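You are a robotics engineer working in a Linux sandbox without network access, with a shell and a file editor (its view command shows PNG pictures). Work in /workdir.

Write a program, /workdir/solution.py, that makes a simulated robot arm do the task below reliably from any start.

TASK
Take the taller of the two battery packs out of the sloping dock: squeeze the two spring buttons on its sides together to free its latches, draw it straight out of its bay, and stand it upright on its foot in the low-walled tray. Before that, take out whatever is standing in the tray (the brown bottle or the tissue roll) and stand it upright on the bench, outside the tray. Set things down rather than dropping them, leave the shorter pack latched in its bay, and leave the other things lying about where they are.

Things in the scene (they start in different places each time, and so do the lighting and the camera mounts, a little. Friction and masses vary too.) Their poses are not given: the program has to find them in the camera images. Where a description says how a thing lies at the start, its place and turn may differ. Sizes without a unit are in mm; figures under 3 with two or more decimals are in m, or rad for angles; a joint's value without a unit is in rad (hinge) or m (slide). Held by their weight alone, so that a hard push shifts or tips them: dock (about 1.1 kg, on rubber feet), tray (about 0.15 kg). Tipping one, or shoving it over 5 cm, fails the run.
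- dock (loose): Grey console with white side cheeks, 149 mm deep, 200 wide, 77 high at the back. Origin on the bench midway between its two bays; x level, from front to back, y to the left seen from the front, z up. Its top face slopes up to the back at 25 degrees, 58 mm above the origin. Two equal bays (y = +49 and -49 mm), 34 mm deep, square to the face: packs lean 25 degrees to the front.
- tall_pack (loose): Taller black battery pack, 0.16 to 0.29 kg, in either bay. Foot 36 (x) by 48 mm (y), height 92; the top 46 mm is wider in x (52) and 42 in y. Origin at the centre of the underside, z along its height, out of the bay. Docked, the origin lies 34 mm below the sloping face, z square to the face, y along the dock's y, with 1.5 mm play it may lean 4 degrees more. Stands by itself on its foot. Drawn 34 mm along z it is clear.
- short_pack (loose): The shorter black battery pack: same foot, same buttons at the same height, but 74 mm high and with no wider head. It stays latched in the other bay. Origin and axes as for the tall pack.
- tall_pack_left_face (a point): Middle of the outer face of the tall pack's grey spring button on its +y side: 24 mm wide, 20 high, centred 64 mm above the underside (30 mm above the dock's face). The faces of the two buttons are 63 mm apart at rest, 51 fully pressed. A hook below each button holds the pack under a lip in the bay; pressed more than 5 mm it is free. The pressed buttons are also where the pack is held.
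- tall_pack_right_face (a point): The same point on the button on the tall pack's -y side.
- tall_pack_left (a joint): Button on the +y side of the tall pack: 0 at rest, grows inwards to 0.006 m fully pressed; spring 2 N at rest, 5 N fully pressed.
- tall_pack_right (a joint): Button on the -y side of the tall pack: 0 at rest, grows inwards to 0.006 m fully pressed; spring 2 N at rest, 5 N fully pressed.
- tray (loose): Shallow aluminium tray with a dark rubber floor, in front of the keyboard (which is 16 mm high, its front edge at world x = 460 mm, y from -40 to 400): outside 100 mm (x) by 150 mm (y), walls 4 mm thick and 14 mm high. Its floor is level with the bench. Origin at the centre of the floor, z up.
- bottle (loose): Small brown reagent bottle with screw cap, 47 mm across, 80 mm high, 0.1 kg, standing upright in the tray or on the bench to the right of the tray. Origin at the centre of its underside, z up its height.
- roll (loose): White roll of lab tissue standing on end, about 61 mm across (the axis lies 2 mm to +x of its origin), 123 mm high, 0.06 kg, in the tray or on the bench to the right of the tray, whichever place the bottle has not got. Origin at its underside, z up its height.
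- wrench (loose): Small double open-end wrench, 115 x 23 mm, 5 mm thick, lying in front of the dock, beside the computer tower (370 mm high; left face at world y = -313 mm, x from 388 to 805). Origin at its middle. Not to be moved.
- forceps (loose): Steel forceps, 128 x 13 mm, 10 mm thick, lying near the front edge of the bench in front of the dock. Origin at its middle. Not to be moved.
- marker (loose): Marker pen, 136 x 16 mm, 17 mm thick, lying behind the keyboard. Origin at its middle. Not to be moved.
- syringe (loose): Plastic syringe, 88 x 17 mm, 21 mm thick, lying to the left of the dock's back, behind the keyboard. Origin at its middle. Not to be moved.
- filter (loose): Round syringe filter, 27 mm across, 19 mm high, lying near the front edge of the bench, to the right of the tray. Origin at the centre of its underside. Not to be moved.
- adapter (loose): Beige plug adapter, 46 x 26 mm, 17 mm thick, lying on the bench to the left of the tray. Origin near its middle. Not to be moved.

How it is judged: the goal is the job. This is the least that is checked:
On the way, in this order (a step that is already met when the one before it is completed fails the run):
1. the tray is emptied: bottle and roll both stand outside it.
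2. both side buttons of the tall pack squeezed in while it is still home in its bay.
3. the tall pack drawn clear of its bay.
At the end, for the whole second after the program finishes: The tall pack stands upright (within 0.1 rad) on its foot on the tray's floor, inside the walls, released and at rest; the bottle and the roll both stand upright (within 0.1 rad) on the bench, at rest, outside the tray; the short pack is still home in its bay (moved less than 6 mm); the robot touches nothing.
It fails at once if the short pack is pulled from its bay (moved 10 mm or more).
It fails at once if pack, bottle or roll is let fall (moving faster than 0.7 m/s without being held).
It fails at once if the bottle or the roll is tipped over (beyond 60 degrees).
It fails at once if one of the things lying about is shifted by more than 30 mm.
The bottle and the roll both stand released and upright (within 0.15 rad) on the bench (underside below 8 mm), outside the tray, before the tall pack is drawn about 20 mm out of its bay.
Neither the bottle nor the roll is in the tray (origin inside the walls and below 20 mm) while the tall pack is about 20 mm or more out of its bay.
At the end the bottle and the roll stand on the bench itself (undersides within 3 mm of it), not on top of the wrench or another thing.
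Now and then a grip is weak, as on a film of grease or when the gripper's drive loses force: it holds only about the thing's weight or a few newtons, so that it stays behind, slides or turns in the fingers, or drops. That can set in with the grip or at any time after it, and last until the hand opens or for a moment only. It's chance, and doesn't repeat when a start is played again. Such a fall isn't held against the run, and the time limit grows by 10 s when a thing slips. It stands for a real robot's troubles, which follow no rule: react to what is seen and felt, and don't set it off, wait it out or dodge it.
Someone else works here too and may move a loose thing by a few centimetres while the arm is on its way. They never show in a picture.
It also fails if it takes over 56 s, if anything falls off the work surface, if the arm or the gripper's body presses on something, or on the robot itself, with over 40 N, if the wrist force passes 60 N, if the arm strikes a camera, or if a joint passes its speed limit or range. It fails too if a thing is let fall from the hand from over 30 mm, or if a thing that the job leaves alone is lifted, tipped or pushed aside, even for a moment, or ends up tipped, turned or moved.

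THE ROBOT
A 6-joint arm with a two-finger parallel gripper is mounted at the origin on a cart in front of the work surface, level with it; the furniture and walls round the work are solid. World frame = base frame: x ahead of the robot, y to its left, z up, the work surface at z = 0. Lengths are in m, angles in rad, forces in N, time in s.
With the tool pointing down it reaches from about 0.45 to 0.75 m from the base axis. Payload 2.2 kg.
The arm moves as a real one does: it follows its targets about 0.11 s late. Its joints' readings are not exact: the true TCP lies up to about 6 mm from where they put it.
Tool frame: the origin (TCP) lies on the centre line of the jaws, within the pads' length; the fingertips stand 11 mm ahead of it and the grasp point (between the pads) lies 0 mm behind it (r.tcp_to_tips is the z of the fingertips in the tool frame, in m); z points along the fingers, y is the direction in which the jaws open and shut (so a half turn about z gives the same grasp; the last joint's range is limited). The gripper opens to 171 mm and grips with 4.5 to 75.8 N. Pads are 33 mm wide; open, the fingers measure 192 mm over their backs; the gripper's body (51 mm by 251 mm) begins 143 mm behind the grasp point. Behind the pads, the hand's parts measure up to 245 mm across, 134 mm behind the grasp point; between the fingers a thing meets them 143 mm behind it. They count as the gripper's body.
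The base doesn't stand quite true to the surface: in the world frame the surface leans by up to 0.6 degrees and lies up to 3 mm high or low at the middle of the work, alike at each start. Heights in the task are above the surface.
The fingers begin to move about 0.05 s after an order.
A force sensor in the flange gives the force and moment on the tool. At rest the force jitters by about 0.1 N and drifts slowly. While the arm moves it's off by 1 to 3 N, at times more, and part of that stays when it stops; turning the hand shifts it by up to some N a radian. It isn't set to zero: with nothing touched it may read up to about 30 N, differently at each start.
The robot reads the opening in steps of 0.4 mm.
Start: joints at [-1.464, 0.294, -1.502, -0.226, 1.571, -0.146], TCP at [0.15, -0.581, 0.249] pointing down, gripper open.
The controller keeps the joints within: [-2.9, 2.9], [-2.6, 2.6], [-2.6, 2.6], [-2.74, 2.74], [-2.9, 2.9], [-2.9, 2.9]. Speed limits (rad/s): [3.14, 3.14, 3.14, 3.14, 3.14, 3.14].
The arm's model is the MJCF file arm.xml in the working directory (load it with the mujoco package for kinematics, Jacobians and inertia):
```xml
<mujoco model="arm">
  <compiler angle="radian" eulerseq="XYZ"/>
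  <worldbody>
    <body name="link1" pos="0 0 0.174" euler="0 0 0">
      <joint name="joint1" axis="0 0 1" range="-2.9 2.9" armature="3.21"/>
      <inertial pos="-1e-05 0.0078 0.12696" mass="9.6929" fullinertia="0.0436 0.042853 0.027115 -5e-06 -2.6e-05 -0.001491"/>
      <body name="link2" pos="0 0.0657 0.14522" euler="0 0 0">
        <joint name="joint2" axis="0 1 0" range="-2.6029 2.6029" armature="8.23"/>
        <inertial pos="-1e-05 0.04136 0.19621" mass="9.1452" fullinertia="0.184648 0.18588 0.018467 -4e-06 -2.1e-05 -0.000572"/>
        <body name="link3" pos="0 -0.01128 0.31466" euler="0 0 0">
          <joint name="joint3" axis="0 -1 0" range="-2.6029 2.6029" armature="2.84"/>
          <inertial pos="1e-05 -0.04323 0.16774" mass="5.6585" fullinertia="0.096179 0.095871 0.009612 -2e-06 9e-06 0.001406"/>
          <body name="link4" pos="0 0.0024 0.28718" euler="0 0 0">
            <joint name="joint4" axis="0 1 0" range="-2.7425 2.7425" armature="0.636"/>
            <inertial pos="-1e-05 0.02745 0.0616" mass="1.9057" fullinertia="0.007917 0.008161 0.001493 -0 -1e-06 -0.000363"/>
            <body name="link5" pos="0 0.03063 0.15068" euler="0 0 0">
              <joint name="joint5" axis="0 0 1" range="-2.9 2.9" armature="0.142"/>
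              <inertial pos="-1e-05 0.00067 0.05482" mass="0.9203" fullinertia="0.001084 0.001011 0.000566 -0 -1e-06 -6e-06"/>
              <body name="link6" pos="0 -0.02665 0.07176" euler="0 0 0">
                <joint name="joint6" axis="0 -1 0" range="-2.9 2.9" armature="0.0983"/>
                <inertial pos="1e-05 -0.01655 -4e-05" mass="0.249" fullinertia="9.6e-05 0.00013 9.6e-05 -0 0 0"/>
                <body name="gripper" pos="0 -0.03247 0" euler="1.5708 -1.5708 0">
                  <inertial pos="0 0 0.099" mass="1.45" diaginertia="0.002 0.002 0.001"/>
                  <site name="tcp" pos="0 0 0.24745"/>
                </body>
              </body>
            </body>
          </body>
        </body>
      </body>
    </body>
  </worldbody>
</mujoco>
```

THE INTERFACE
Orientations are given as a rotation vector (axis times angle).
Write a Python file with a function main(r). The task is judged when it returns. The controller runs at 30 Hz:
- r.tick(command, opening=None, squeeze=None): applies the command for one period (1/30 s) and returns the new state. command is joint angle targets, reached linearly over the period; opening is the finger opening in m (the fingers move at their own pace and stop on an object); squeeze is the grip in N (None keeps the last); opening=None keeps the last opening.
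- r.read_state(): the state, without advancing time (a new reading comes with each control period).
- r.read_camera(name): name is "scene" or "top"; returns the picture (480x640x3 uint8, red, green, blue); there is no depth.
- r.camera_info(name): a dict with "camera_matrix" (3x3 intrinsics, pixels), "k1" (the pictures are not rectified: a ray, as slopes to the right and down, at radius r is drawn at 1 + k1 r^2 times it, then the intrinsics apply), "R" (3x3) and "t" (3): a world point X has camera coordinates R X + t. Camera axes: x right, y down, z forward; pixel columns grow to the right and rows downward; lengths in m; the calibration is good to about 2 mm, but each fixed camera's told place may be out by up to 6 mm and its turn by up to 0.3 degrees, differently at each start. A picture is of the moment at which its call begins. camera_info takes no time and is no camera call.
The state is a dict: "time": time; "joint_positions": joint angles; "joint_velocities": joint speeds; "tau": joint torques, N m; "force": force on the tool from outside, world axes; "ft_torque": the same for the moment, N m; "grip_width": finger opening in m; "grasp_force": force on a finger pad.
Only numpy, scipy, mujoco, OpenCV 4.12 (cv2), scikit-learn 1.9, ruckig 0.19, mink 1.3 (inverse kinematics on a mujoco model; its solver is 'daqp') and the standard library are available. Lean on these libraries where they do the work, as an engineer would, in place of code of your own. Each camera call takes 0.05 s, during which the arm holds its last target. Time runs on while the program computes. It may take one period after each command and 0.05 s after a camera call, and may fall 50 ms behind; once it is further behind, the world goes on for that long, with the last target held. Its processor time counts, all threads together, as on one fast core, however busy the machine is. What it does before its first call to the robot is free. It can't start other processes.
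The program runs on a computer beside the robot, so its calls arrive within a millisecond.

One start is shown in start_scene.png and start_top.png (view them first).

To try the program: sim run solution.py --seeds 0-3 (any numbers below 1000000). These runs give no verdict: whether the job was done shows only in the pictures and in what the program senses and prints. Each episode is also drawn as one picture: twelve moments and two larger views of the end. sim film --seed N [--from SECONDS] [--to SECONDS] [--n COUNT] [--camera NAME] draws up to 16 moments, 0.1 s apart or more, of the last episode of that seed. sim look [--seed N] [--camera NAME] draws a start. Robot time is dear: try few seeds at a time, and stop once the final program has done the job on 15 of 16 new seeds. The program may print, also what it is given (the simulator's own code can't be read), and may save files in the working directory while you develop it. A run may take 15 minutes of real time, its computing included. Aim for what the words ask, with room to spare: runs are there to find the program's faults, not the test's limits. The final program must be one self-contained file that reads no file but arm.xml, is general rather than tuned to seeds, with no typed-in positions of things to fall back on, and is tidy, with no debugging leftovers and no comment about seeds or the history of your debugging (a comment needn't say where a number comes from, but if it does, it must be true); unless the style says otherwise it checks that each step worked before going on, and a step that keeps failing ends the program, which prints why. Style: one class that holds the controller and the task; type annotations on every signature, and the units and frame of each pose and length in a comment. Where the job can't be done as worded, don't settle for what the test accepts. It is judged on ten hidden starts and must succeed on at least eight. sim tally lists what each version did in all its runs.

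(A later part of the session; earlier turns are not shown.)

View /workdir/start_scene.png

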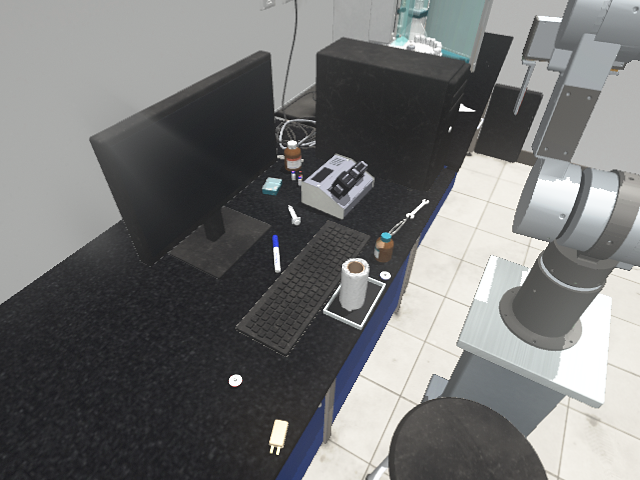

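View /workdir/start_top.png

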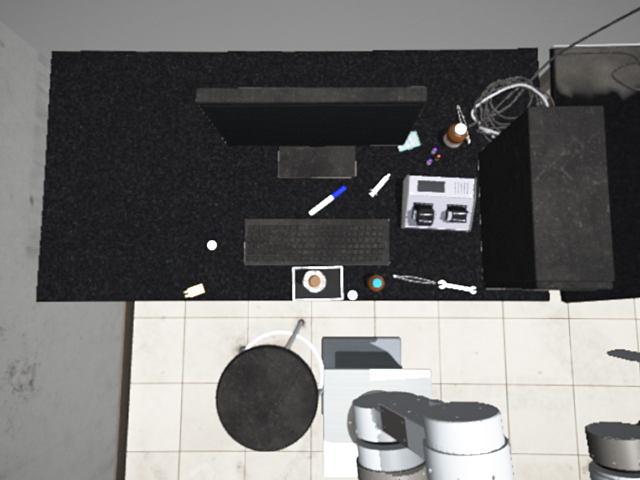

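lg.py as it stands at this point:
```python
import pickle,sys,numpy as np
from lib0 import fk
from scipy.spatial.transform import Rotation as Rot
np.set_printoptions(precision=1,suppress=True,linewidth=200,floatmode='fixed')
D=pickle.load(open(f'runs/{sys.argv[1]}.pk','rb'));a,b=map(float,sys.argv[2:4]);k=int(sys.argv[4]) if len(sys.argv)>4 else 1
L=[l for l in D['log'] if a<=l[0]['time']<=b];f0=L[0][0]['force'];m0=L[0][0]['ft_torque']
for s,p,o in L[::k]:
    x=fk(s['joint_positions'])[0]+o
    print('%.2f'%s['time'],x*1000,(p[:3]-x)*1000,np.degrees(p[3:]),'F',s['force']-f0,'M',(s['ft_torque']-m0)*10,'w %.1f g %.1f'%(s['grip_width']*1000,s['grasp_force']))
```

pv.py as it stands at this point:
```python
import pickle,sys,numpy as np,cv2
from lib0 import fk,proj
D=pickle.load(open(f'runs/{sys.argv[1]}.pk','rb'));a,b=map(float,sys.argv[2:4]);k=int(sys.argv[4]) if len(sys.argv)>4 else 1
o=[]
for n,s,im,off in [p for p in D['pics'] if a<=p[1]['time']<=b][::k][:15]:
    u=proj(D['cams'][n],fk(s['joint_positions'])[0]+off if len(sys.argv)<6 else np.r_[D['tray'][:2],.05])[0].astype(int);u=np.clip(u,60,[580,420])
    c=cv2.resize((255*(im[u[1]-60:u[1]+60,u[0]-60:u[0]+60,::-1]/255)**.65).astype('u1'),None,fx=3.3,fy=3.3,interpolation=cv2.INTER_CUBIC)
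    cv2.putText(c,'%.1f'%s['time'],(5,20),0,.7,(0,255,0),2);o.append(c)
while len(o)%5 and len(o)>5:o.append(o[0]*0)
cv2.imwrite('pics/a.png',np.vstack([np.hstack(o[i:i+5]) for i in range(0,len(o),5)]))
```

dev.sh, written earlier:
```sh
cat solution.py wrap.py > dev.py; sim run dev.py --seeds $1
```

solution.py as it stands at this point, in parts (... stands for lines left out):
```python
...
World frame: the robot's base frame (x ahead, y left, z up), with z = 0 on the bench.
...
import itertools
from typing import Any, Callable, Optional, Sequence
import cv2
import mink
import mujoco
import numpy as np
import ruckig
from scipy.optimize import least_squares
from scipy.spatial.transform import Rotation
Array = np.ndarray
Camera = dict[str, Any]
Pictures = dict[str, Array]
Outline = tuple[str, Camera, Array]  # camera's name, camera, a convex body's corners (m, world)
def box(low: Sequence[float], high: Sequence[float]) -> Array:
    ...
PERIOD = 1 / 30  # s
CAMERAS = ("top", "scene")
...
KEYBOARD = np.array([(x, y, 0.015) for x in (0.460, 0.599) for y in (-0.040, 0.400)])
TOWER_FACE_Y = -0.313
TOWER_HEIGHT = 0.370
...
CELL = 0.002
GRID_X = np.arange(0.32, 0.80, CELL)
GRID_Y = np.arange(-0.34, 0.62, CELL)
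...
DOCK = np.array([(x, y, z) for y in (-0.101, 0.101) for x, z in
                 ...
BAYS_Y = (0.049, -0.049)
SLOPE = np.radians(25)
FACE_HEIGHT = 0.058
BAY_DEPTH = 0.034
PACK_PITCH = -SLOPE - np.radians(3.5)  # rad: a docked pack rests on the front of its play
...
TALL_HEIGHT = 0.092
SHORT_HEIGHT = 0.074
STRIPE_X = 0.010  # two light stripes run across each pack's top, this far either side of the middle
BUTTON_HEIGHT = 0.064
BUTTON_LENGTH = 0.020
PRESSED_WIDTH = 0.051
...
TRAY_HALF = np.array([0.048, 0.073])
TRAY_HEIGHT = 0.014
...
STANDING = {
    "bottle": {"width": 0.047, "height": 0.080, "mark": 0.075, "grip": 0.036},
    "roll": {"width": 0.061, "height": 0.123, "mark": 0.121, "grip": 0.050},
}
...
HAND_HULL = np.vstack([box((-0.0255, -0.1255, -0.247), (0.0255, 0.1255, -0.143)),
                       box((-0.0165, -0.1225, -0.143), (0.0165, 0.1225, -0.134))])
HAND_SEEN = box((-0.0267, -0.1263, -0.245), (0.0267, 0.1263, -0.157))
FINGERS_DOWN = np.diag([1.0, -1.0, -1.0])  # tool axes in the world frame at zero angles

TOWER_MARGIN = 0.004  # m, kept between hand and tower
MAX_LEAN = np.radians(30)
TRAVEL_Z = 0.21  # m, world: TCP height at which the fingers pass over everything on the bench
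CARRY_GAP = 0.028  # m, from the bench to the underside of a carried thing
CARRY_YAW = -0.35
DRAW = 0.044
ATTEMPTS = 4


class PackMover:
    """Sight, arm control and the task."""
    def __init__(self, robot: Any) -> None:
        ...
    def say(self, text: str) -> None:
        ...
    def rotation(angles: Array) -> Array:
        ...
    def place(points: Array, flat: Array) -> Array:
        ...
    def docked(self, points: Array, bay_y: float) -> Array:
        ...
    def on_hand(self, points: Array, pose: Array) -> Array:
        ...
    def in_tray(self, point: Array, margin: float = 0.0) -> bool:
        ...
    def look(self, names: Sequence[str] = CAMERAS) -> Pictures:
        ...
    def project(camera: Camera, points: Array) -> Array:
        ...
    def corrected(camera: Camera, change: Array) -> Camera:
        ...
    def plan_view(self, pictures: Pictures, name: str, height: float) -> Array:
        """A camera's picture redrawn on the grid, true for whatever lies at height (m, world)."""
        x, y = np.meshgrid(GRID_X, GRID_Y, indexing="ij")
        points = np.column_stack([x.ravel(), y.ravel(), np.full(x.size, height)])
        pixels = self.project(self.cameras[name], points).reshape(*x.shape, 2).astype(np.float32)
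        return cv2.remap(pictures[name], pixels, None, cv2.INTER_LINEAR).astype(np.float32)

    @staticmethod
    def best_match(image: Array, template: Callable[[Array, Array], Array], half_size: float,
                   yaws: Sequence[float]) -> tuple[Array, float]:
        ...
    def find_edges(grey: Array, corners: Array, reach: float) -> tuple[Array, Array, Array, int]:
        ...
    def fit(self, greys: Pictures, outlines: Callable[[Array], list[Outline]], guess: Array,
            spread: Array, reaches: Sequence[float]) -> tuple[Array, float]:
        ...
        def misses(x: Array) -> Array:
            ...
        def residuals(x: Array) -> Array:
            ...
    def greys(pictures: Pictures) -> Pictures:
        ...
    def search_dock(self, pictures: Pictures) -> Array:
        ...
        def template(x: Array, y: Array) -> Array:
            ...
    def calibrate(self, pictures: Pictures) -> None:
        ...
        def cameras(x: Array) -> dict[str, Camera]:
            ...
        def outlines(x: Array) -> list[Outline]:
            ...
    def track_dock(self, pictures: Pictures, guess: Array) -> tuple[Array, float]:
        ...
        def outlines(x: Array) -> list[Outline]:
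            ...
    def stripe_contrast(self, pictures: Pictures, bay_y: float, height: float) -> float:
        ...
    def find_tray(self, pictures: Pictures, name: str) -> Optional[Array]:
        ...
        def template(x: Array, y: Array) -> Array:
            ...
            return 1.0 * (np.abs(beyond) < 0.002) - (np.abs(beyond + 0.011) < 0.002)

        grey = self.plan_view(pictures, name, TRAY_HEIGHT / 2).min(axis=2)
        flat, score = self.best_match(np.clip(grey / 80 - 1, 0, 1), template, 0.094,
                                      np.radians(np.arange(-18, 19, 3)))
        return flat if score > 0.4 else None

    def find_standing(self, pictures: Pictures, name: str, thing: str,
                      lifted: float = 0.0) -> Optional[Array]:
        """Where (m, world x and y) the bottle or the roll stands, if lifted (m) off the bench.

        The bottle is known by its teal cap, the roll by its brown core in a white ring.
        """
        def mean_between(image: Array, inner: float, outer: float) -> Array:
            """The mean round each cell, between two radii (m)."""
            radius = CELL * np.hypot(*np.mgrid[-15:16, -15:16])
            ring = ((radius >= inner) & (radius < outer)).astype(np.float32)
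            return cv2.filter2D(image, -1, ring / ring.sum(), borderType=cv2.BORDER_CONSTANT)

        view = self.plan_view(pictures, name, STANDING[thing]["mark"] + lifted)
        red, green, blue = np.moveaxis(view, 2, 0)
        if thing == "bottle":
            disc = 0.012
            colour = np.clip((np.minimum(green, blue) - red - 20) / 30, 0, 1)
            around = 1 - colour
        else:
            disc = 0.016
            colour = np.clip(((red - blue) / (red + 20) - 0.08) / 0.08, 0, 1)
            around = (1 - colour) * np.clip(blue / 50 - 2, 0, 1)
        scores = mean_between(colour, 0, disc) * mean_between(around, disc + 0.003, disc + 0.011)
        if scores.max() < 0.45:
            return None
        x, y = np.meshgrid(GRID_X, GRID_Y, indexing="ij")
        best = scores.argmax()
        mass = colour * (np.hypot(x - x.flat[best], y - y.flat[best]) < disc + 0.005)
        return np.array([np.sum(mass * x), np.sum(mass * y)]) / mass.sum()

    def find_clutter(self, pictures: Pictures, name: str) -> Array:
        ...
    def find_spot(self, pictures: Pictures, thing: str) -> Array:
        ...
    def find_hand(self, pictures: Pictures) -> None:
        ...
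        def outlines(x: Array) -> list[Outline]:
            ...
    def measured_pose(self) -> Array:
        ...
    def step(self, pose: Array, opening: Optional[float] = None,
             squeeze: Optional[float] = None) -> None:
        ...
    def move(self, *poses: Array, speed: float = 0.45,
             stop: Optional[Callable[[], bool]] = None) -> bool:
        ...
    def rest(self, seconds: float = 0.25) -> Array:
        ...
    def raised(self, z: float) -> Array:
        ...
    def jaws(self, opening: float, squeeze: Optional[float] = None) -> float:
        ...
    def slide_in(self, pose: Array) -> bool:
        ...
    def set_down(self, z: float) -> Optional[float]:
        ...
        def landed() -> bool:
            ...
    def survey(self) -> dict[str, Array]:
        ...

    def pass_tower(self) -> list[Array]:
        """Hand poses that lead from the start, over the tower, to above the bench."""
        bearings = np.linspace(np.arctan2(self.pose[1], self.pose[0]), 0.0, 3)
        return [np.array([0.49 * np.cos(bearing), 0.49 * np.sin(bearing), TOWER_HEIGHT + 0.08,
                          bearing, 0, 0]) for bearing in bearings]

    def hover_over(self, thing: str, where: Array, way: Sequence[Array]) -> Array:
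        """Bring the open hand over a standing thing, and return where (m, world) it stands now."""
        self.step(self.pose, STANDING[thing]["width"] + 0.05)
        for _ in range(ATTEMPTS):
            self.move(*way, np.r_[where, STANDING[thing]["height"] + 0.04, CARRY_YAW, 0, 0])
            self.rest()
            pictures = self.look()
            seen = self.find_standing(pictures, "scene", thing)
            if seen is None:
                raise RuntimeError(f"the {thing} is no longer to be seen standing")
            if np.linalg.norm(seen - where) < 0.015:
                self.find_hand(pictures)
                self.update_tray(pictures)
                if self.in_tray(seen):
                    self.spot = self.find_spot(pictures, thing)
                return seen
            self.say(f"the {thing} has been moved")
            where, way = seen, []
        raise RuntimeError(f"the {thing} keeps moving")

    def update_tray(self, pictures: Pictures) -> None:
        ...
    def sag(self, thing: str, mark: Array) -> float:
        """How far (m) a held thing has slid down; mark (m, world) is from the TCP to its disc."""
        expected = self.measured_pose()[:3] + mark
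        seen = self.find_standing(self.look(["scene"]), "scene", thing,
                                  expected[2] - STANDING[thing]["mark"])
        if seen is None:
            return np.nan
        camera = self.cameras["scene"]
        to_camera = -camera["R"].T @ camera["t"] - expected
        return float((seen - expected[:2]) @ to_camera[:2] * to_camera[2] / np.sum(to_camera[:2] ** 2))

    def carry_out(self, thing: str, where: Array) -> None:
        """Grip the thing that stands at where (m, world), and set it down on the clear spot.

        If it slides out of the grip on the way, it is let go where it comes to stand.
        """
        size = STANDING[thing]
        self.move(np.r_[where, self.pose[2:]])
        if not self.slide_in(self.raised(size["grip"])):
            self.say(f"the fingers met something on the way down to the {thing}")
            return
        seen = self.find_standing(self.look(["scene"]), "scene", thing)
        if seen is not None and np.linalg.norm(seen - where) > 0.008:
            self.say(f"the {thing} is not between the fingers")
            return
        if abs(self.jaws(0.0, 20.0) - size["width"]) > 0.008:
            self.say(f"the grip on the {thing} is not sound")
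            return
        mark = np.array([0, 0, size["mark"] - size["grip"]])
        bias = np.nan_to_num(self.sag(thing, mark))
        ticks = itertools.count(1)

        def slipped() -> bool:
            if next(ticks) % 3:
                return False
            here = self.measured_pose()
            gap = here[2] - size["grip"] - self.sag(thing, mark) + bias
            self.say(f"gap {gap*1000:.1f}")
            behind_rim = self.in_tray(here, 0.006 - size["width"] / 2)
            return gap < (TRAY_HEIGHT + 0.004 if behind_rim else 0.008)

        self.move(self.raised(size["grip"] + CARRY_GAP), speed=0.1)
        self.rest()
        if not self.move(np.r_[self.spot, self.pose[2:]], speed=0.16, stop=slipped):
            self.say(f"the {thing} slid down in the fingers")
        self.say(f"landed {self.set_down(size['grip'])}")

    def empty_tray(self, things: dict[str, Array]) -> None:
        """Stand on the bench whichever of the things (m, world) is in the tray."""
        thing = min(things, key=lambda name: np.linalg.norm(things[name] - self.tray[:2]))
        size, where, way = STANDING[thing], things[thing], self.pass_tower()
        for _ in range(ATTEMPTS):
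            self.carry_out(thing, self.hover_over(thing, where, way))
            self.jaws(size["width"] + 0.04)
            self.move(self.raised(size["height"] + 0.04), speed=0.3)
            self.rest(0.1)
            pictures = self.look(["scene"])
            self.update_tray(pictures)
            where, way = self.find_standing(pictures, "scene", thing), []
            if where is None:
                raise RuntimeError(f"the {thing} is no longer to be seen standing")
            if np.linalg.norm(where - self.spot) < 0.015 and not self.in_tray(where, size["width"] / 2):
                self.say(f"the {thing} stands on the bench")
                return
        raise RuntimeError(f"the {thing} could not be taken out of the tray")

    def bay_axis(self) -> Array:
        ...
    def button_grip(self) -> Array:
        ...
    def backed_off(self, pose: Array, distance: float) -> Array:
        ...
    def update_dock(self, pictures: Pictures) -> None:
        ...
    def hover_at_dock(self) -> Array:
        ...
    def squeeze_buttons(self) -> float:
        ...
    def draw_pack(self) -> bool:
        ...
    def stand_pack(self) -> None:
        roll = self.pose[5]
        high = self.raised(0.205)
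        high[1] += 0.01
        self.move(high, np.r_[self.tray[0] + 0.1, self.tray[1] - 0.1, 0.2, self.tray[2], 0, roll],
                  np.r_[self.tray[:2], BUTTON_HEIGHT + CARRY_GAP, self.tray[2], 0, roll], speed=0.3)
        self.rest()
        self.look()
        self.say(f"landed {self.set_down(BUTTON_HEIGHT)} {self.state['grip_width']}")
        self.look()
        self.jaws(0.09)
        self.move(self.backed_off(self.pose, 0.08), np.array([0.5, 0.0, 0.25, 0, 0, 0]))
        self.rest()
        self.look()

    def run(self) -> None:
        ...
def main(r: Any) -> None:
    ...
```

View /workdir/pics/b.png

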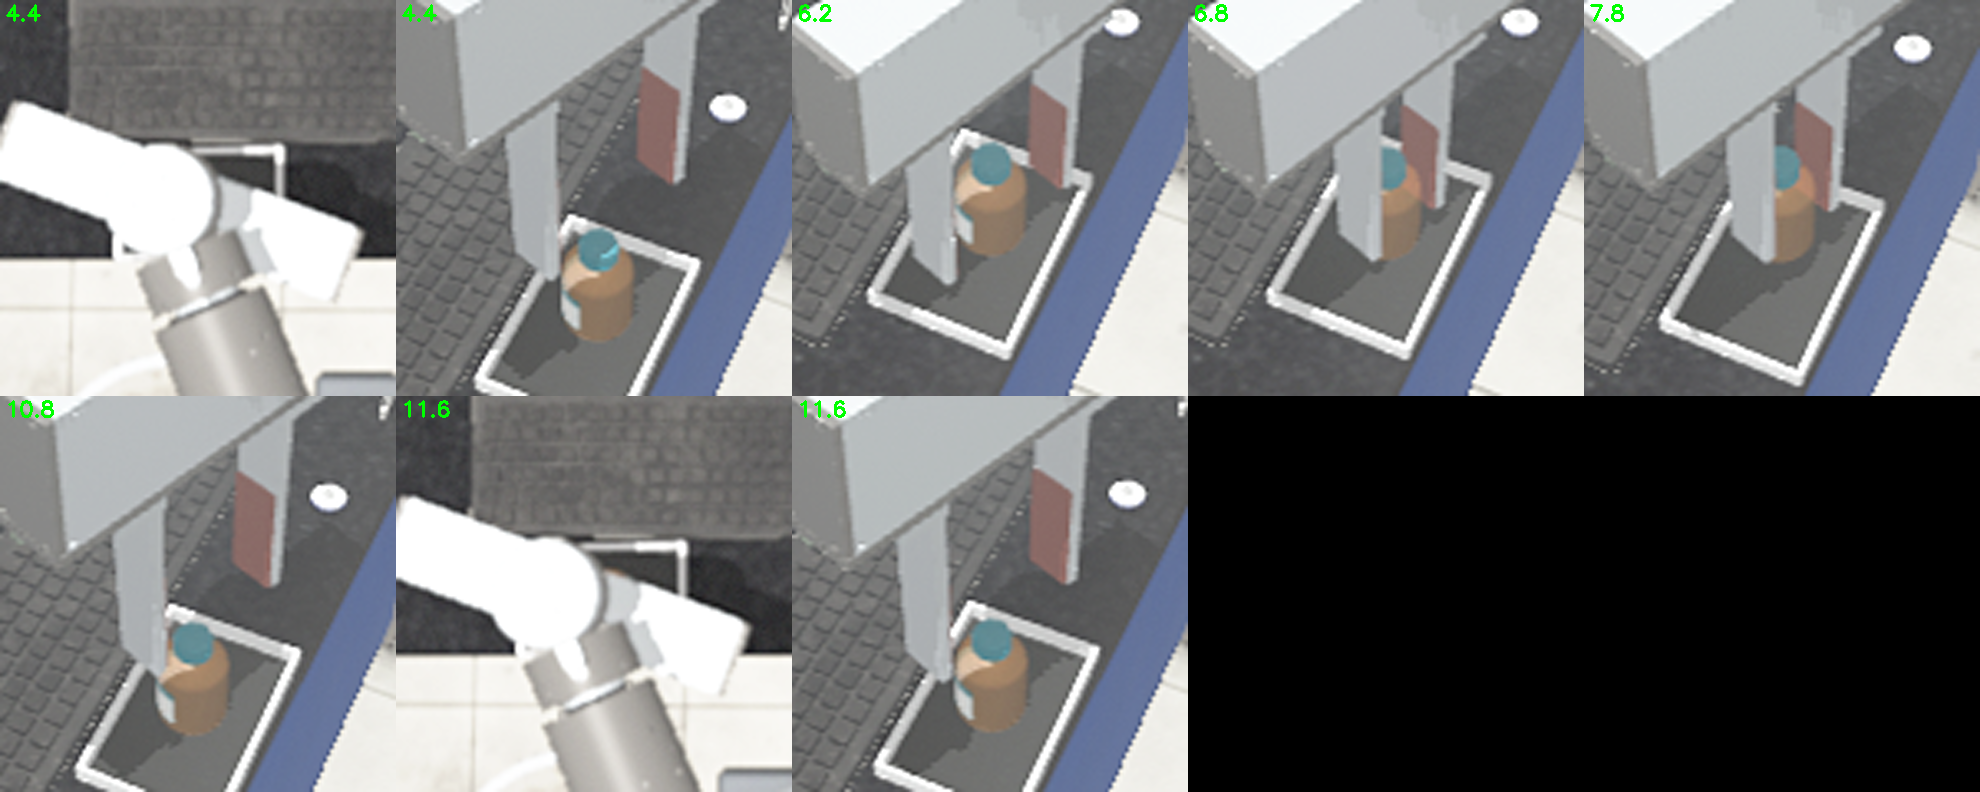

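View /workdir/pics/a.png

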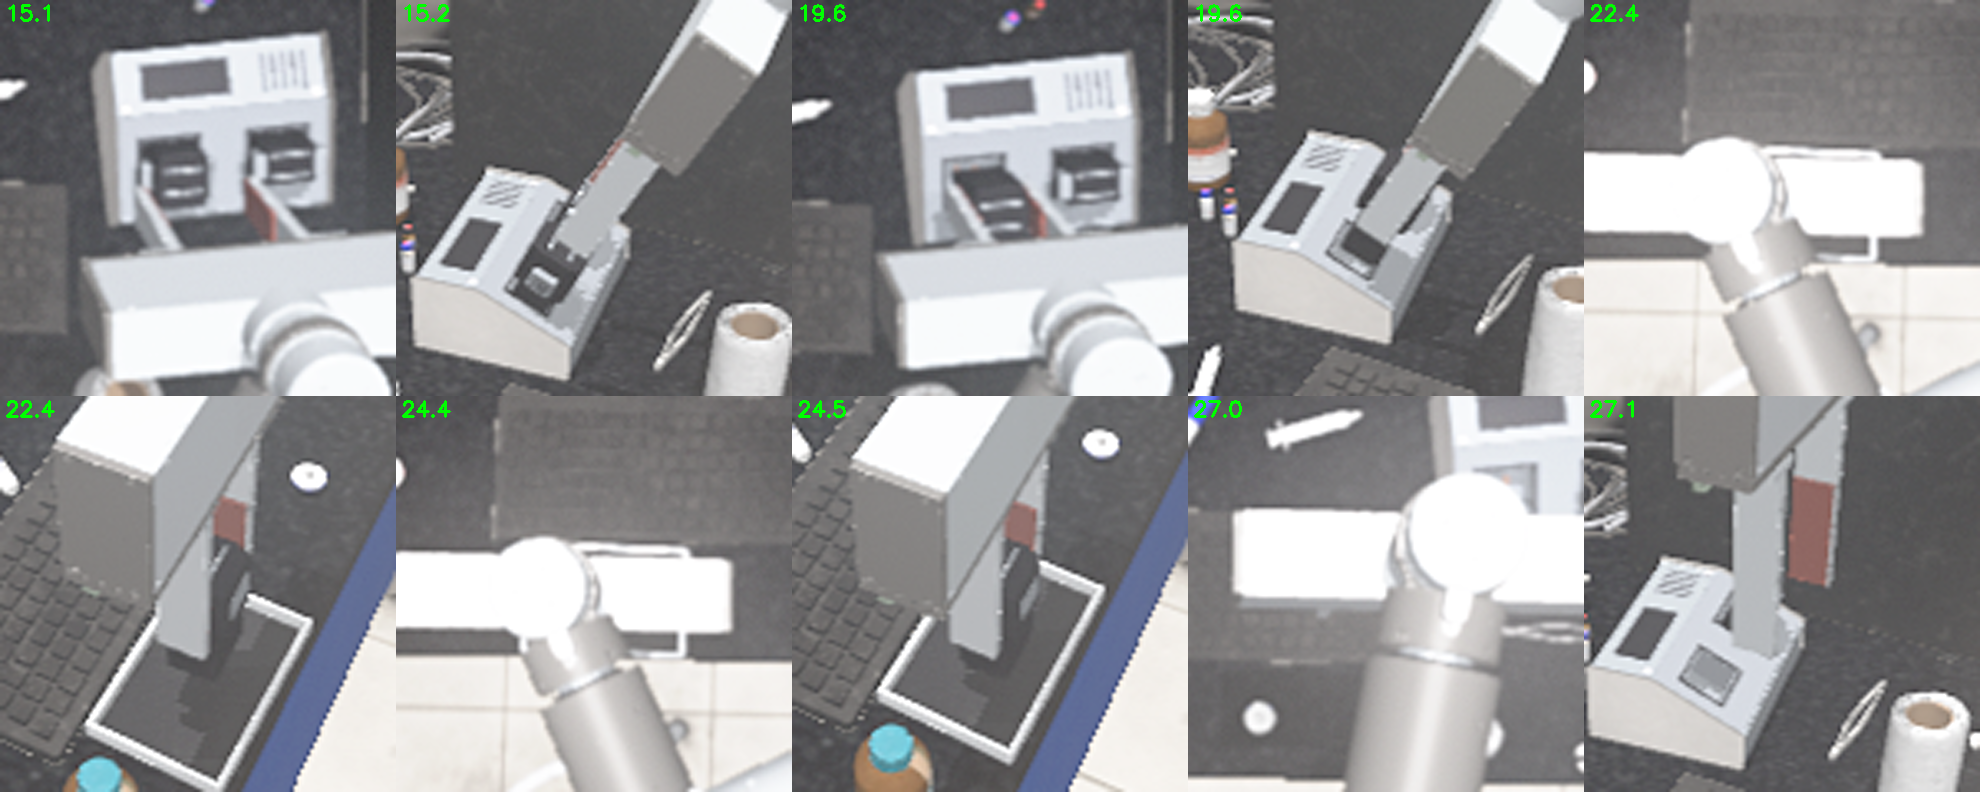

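```bash
cd /workdir; python - <<'E'
s=open('solution.py').read()
s=s.replace('''thing: str,
                      lifted: float = 0.0)''','''thing: str,
                      near: Optional[Array] = None, lifted: float = 0.0)''')
s=s.replace('''        if scores.max() < 0.45:
            return None
        x, y = np.meshgrid(GRID_X, GRID_Y, indexing="ij")
''','''        x, y = np.meshgrid(GRID_X, GRID_Y, indexing="ij")
        if near is not None:
            scores[np.hypot(x - near[0], y - near[1]) > 0.10] = 0
        if scores.max() < 0.35:
            return None
''')
s=s.replace('self.find_standing(pictures, "scene", thing)\n            if seen','self.find_standing(pictures, "scene", thing, where)\n            if seen')
s=s.replace('"scene", thing,\n                                  expected[2]','"scene", thing, expected,\n                                  expected[2]')
s=s.replace('self.find_standing(self.look(["scene"]), "scene", thing)','self.find_standing(self.look(["scene"]), "scene", thing, where)')
s=s.replace('self.find_standing(pictures, "scene", thing), []','self.find_standing(pictures, "scene", thing, self.pose), []')
s=s.replace("CARRY_YAW = -0.35","CARRY_YAW = -0.55").replace("self.set_down(BUTTON_HEIGHT)","self.set_down(BUTTON_HEIGHT - 0.004)")
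s=s.replace('''            self.say(f"gap {gap*1000:.1f}")\n''','''            print(f"gap {gap*1000:.0f}", end=" ")\n''')
open('solution.py','w').write(s)
E
sh dev.sh 0,2
```

```text
seed 0: ran (20.46 s, 0.71 s of it while the program computed)
  peaks (forces smoothed over 0.04 s; joint_speed as a share of its limit): {'wrist_N': 6.09, 'joint_speed': 0.56}
  printed:
      4.5 s  hand [-1.5 -2.8  2.6 -1.9 -3.5  1.6] 0.59
    gap 27 gap 27 gap 27 gap 27 gap 27 gap 28 gap 28 gap 28 gap 28 gap 28 gap 29 gap 29  11.0 s  landed 0.03774306360919422
     12.4 s  the bottle stands on the bench
     15.6 s  dock [ 637.4 -183.1  -14.3] [-0.   0.2 -1.9] 0.90
     15.6 s  hand [ 0.4  3.5 -4.7 -4.4 -1.9  0.3] 0.56
     15.9 s  lean 16.7
     18.5 s  width 0.054432
     19.1 s  drawn False [ 5.71535983 -2.55457656 -4.65409863]
    log 54610
seed 2: ran (18.37 s, 0.78 s of it while the program computed)
  peaks (forces smoothed over 0.04 s; joint_speed as a share of its limit): {'wrist_N': 14.99, 'joint_speed': 0.57}
  printed:
      4.6 s  hand [-2.7 -4.1 -0.3 -0.5 -0.4 -0.4] 0.47
    gap 28 gap 29 gap 29 gap 29 gap 30 gap 30 gap 31 gap 31 gap 31 gap 31 gap 32 gap 31  11.1 s  landed 0.03551995811915019
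     12.6 s  the bottle stands on the bench
     15.7 s  dock [ 614.3 -189.5   92.7] [-0.   0.  -0.6] 0.93
     15.7 s  hand [-0.7  2.8 -0.4 -5.1 -2.5  5.6] 0.52
     16.0 s  lean 23.1
     17.1 s  blocked
    log 52532
seed 0 drawn, picture: /workdir/pics/film_17_0.png
seed 2 drawn, picture: /workdir/pics/film_17_2.png
2 run
```

```bash
cd /workdir; python lg.py 54610 16.3 19.3 2;echo; python lg.py 52532 16.5 17.3 1; python pv.py 54610 15 30; cp pics/a.png pics/b.png;  python pv.py 52532 15 30; python -c "
import cv2,numpy as np
cv2.imwrite('pics/a.png',np.hstack([cv2.imread('pics/b.png'),cv2.imread('pics/a.png')]))"
```

View /workdir/pics/a.png

```text
16.32 [ 584.1 -208.1  152.5] [  5.0  -3.4 -10.7] [ -0.8 -28.5 -16.7] F [0.0 0.0 0.0] M [0.0 0.0 0.0] w 82.0 g 0.0
16.39 [ 587.3 -210.3  144.6] [ 5.5 -3.5 -9.5] [ -0.8 -28.5 -16.7] F [ 0.0 -0.6 -0.9] M [0.0 0.0 0.1] w 82.0 g 0.0
16.46 [ 590.7 -212.6  137.3] [ 5.6 -3.6 -8.8] [ -0.8 -28.5 -16.7] F [ 0.7 -0.3 -0.3] M [ 0.1 -0.2  0.2] w 82.0 g 0.0
16.52 [ 594.2 -214.9  130.5] [ 5.7 -3.6 -8.6] [ -0.8 -28.5 -16.7] F [ 0.5  0.3 -0.5] M [-0.0 -0.1 -0.0] w 82.0 g 0.0
16.59 [ 597.8 -217.2  123.7] [ 5.7 -3.6 -8.6] [ -0.8 -28.5 -16.7] F [-0.0  0.1 -0.9] M [ 0.1 -0.3  0.2] w 82.0 g 0.0
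16.66 [ 601.4 -219.6  117.0] [ 5.7 -3.6 -8.5] [ -0.8 -28.5 -16.7] F [ 0.2  0.2 -0.5] M [ 0.1 -0.1  0.2] w 82.0 g 0.0
16.73 [ 605.0 -221.9  110.2] [ 5.7 -3.6 -8.4] [ -0.8 -28.5 -16.7] F [ 0.6  0.8 -1.1] M [ 0.0 -0.1  0.1] w 82.0 g 0.0
16.79 [ 608.5 -224.2  103.5] [ 5.7 -3.5 -8.2] [ -0.8 -28.5 -16.7] F [ 0.6 -0.1 -1.5] M [-0.1 -0.1  0.1] w 82.0 g 0.0
16.86 [ 612.0 -226.5   96.8] [ 4.9 -3.0 -6.5] [ -0.8 -28.5 -16.7] F [ 1.1 -0.0 -0.3] M [ 0.1 -0.5  0.1] w 82.0 g 0.0
16.93 [ 614.8 -228.4   90.3] [ 3.1 -1.7 -1.9] [ -0.8 -28.5 -16.7] F [ 1.7 -0.7 -1.8] M [-0.2 -0.5  0.0] w 82.0 g 0.0
16.99 [ 616.1 -229.5   86.0] [ 1.9 -0.7  2.2] [ -0.8 -28.5 -16.7] F [ 1.1 -0.8 -2.0] M [ 0.0  0.2 -0.0] w 82.0 g 0.0
17.06 [ 616.9 -229.8   85.8] [ 1.1 -0.4  2.4] [ -0.8 -28.5 -16.7] F [ 0.9  0.1 -0.7] M [ 0.3 -0.0  0.1] w 82.0 g 0.0
17.12 [ 617.6 -230.0   87.3] [ 0.4 -0.2  0.9] [ -0.8 -28.5 -16.7] F [0.7 0.1 0.4] M [-0.2 -0.8  0.3] w 82.0 g 0.0
17.19 [ 617.6 -230.2   87.7] [ 0.3 -0.0  0.5] [ -0.8 -28.5 -16.7] F [ 0.5  0.1 -0.8] M [ 0.1 -0.0  0.0] w 82.0 g 0.0
17.26 [ 617.9 -230.2   88.3] [ 0.1  0.0 -0.1] [ -0.8 -28.5 -16.7] F [ 0.6  0.0 -0.4] M [ 0.0 -0.3  0.1] w 82.0 g 0.0
17.32 [ 617.8 -230.3   88.3] [ 0.1  0.1 -0.1] [ -0.8 -28.5 -16.7] F [ 0.3 -0.3 -1.3] M [-0.1  0.1  0.0] w 81.6 g 0.0
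17.39 [ 617.9 -230.3   88.4] [ 0.1  0.0 -0.2] [ -0.8 -28.5 -16.7] F [ 0.8 -0.5 -0.7] M [-0.1 -0.1  0.1] w 76.0 g 0.0
17.46 [ 617.9 -230.5   88.6] [ 0.1  0.3 -0.3] [ -0.8 -28.5 -16.7] F [-0.0 -1.0 -0.7] M [-3.1 -0.2 -1.1] w 69.2 g 0.5
17.52 [ 618.0 -231.2   89.1] [-0.0  0.9 -0.9] [ -0.8 -28.5 -16.7] F [-0.2 -2.4  0.1] M [-4.9 -0.7 -2.1] w 65.8 g 1.1
17.59 [ 618.1 -230.8   89.1] [-0.1  0.5 -0.8] [ -0.8 -28.5 -16.7] F [-0.7 -0.6  0.2] M [-4.4  0.4 -2.0] w 63.5 g 3.2
17.66 [ 617.9 -231.5   89.2] [ 0.0  1.1 -0.9] [ -0.8 -28.5 -16.7] F [-0.3 -2.6 -0.1] M [-7.5 -1.3 -3.0] w 61.6 g 5.0
17.73 [ 617.7 -232.0   89.3] [ 0.2  1.6 -1.0] [ -0.8 -28.5 -16.7] F [ 1.3 -4.2 -1.6] M [-12.4  -3.3  -5.3] w 59.7 g 8.3
17.79 [ 617.6 -232.7   89.4] [ 0.4  2.1 -1.1] [ -0.8 -28.5 -16.7] F [ 0.8 -4.4 -0.6] M [-12.9  -2.3  -5.4] w 57.8 g 20.6
17.86 [ 617.6 -232.7   89.4] [ 0.3  1.9 -1.0] [ -0.8 -28.5 -16.7] F [ 0.9 -4.5 -1.0] M [-14.4  -2.3  -6.3] w 57.5 g 23.9
17.93 [ 617.6 -232.7   89.4] [ 0.3  1.7 -1.0] [ -0.8 -28.5 -16.7] F [ 0.5 -4.3 -0.4] M [-13.9  -2.0  -5.9] w 57.5 g 24.0
17.99 [ 618.6 -230.4   89.2] [-0.8 -0.8 -0.6] [ -0.8 -28.5 -16.7] F [-1.0 -0.8  2.3] M [-4.3 -0.8 -1.9] w 54.4 g 24.9
18.06 [ 618.7 -230.3   89.1] [-0.8 -1.0 -0.6] [ -0.8 -28.5 -16.7] F [-1.0  0.4  3.0] M [ 0.3 -0.4  0.9] w 54.4 g 25.0
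18.12 [ 618.7 -230.2   89.1] [-0.9 -1.0 -0.6] [ -0.8 -28.5 -16.7] F [-0.9  0.5  3.2] M [-2.5 -0.5 -0.9] w 54.4 g 24.9
18.19 [ 618.7 -230.3   89.1] [-0.8 -0.9 -0.6] [ -0.8 -28.5 -16.7] F [-1.1  0.7  3.6] M [ 0.3 -1.2  0.9] w 54.4 g 25.0
18.26 [ 618.6 -230.3   89.1] [-0.8 -1.0 -0.6] [ -0.8 -28.5 -16.7] F [-0.9  0.7  3.7] M [-0.5 -1.8  0.4] w 54.4 g 25.0
18.32 [ 618.6 -230.3   89.1] [-0.8 -0.9 -0.6] [ -0.8 -28.5 -16.7] F [-0.8  0.9  3.9] M [ 0.6 -2.2  1.3] w 54.4 g 25.0
18.39 [ 618.6 -230.3   89.1] [-0.8 -0.9 -0.5] [ -0.8 -28.5 -16.7] F [-0.7  1.1  4.1] M [ 1.2 -2.7  1.7] w 54.4 g 25.0
18.46 [ 618.6 -230.4   89.1] [-0.8 -0.9 -0.5] [ -0.8 -28.5 -16.7] F [-0.7  1.6  4.3] M [ 2.1 -3.3  2.1] w 54.4 g 25.0
18.52 [ 618.6 -230.4   89.0] [-0.8 -0.9 -0.5] [ -0.8 -28.5 -16.7] F [-0.6  1.7  4.7] M [ 2.6 -3.5  2.4] w 54.4 g 25.0
18.59 [ 618.6 -230.4   89.1] [-0.8 -0.9 -0.5] [ -0.8 -28.5 -16.7] F [-0.6  1.8  4.7] M [ 2.5 -3.4  2.5] w 54.4 g 25.0
18.66 [ 618.6 -230.4   89.1] [-1.4 -0.9  0.7] [ -0.8 -28.5 -16.7] F [-0.2  1.8  3.9] M [ 2.5 -3.9  2.7] w 54.4 g 25.0
18.73 [ 618.2 -230.3   89.1] [-2.2 -1.0  3.3] [ -0.8 -28.5 -16.7] F [ 3.6  0.2 -0.1] M [ 0.6 -9.9  3.9] w 54.4 g 24.8
18.79 [ 616.9 -229.9   89.8] [ 0.7 -0.2 -0.7] [ -0.8 -28.5 -16.5] F [ 7.3  0.1 -3.3] M [  1.0 -15.0   6.3] w 54.4 g 25.0
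18.86 [ 616.7 -230.8   91.8] [ 0.9  0.7 -2.7] [ -0.8 -28.5 -16.5] F [ 1.7 -0.3  1.0] M [-1.1 -2.1  0.4] w 54.4 g 25.0
18.93 [ 617.1 -230.6   90.0] [ 0.5  0.5 -0.9] [ -0.8 -28.5 -16.5] F [ 5.2 -0.9 -0.3] M [ -2.5 -11.6   3.5] w 54.4 g 25.0
18.99 [ 617.4 -230.4   89.3] [ 0.2  0.3 -0.2] [ -0.8 -28.5 -16.5] F [ 5.1 -0.8 -0.3] M [ -2.3 -12.7   4.0] w 54.4 g 25.0
19.06 [ 617.5 -230.4   89.2] [ 0.1  0.3 -0.1] [ -0.8 -28.5 -16.5] F [ 4.9 -0.8  0.2] M [ -2.0 -11.7   3.7] w 54.4 g 25.0

16.50 [ 570.4 -215.7  137.7] [ 5.9 -4.3 -8.9] [  5.3 -28.5 -23.1] F [0.0 0.0 0.0] M [0.0 0.0 0.0] w 82.0 g 0.0
16.53 [ 572.2 -217.2  134.2] [ 6.0 -4.3 -8.7] [  5.3 -28.5 -23.1] F [-1.0 -0.1  0.2] M [ 0.0 -0.1 -0.1] w 82.0 g 0.0
16.57 [ 574.1 -218.6  130.7] [ 6.0 -4.3 -8.5] [  5.3 -28.5 -23.1] F [-1.0  0.2  0.7] M [-0.2 -0.2 -0.2] w 82.0 g 0.0
16.60 [ 576.1 -220.1  127.3] [ 6.0 -4.3 -8.4] [  5.3 -28.5 -23.1] F [-1.4  0.1  0.6] M [-0.1 -0.3 -0.3] w 82.0 g 0.0
16.63 [ 578.0 -221.5  123.9] [ 6.1 -4.3 -8.4] [  5.3 -28.5 -23.1] F [-1.3  0.4  0.4] M [-0.1 -0.3 -0.1] w 82.0 g 0.0
16.67 [ 579.9 -222.9  120.5] [ 6.1 -4.3 -8.3] [  5.3 -28.5 -23.1] F [-0.6  0.2 -0.7] M [ 0.0 -0.1 -0.1] w 82.0 g 0.0
16.70 [ 581.9 -224.4  117.1] [ 6.1 -4.3 -8.3] [  5.3 -28.5 -23.1] F [-1.1  0.1  0.6] M [-0.1 -0.2 -0.0] w 82.0 g 0.0
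16.73 [ 583.8 -225.8  113.8] [ 6.1 -4.3 -8.3] [  5.3 -28.5 -23.1] F [-1.2 -0.4  0.4] M [-0.1 -0.2 -0.2] w 82.0 g 0.0
16.77 [ 585.8 -227.3  110.4] [ 6.1 -4.4 -8.2] [  5.3 -28.5 -23.1] F [-1.4 -0.3  0.6] M [-0.2 -0.1 -0.1] w 82.0 g 0.0
16.80 [ 587.7 -228.7  107.0] [ 6.1 -4.4 -8.2] [  5.3 -28.5 -23.1] F [-1.3  0.2  0.0] M [-0.0 -0.3 -0.2] w 82.0 g 0.0
16.83 [ 589.6 -230.2  103.6] [ 6.1 -4.3 -8.0] [  5.3 -28.5 -23.1] F [-0.8  0.2  0.8] M [-0.1 -0.2 -0.2] w 82.0 g 0.0
16.87 [ 591.6 -231.6  100.2] [ 5.9 -4.2 -7.6] [  5.3 -28.5 -23.1] F [-1.1 -0.6  0.5] M [-0.1 -0.3 -0.1] w 82.0 g 0.0
16.90 [ 593.4 -233.0   96.9] [ 5.3 -3.7 -6.4] [  5.3 -28.5 -23.1] F [-1.0 -0.4  2.0] M [-0.2 -0.3 -0.2] w 82.0 g 0.0
16.93 [ 595.1 -234.3   93.5] [ 4.4 -3.0 -4.5] [  5.3 -28.5 -23.1] F [-0.9 -0.6  0.8] M [-0.0 -0.4 -0.1] w 82.0 g 0.0
16.97 [ 596.5 -235.5   90.4] [ 3.4 -2.1 -2.0] [  5.3 -28.5 -23.1] F [ 0.6 -0.5 -0.8] M [ 0.0 -0.3  0.0] w 82.0 g 0.0
17.00 [ 597.5 -236.4   87.9] [ 2.5 -1.3  0.4] [  5.3 -28.5 -23.1] F [-1.7 -0.6 -0.2] M [1.1 0.8 0.0] w 82.0 g 2.3
17.03 [ 598.4 -236.6   87.5] [ 1.6 -1.0  0.8] [  5.3 -28.5 -23.1] F [-14.9   6.7  12.1] M [10.4 16.5  1.0] w 82.0 g 10.3
17.07 [ 599.3 -236.9   87.6] [-0.9  0.3 -0.1] [  5.3 -28.4 -23.1] F [-10.5   5.1   9.8] M [ 5.0 13.8 -0.1] w 82.0 g 8.2
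```

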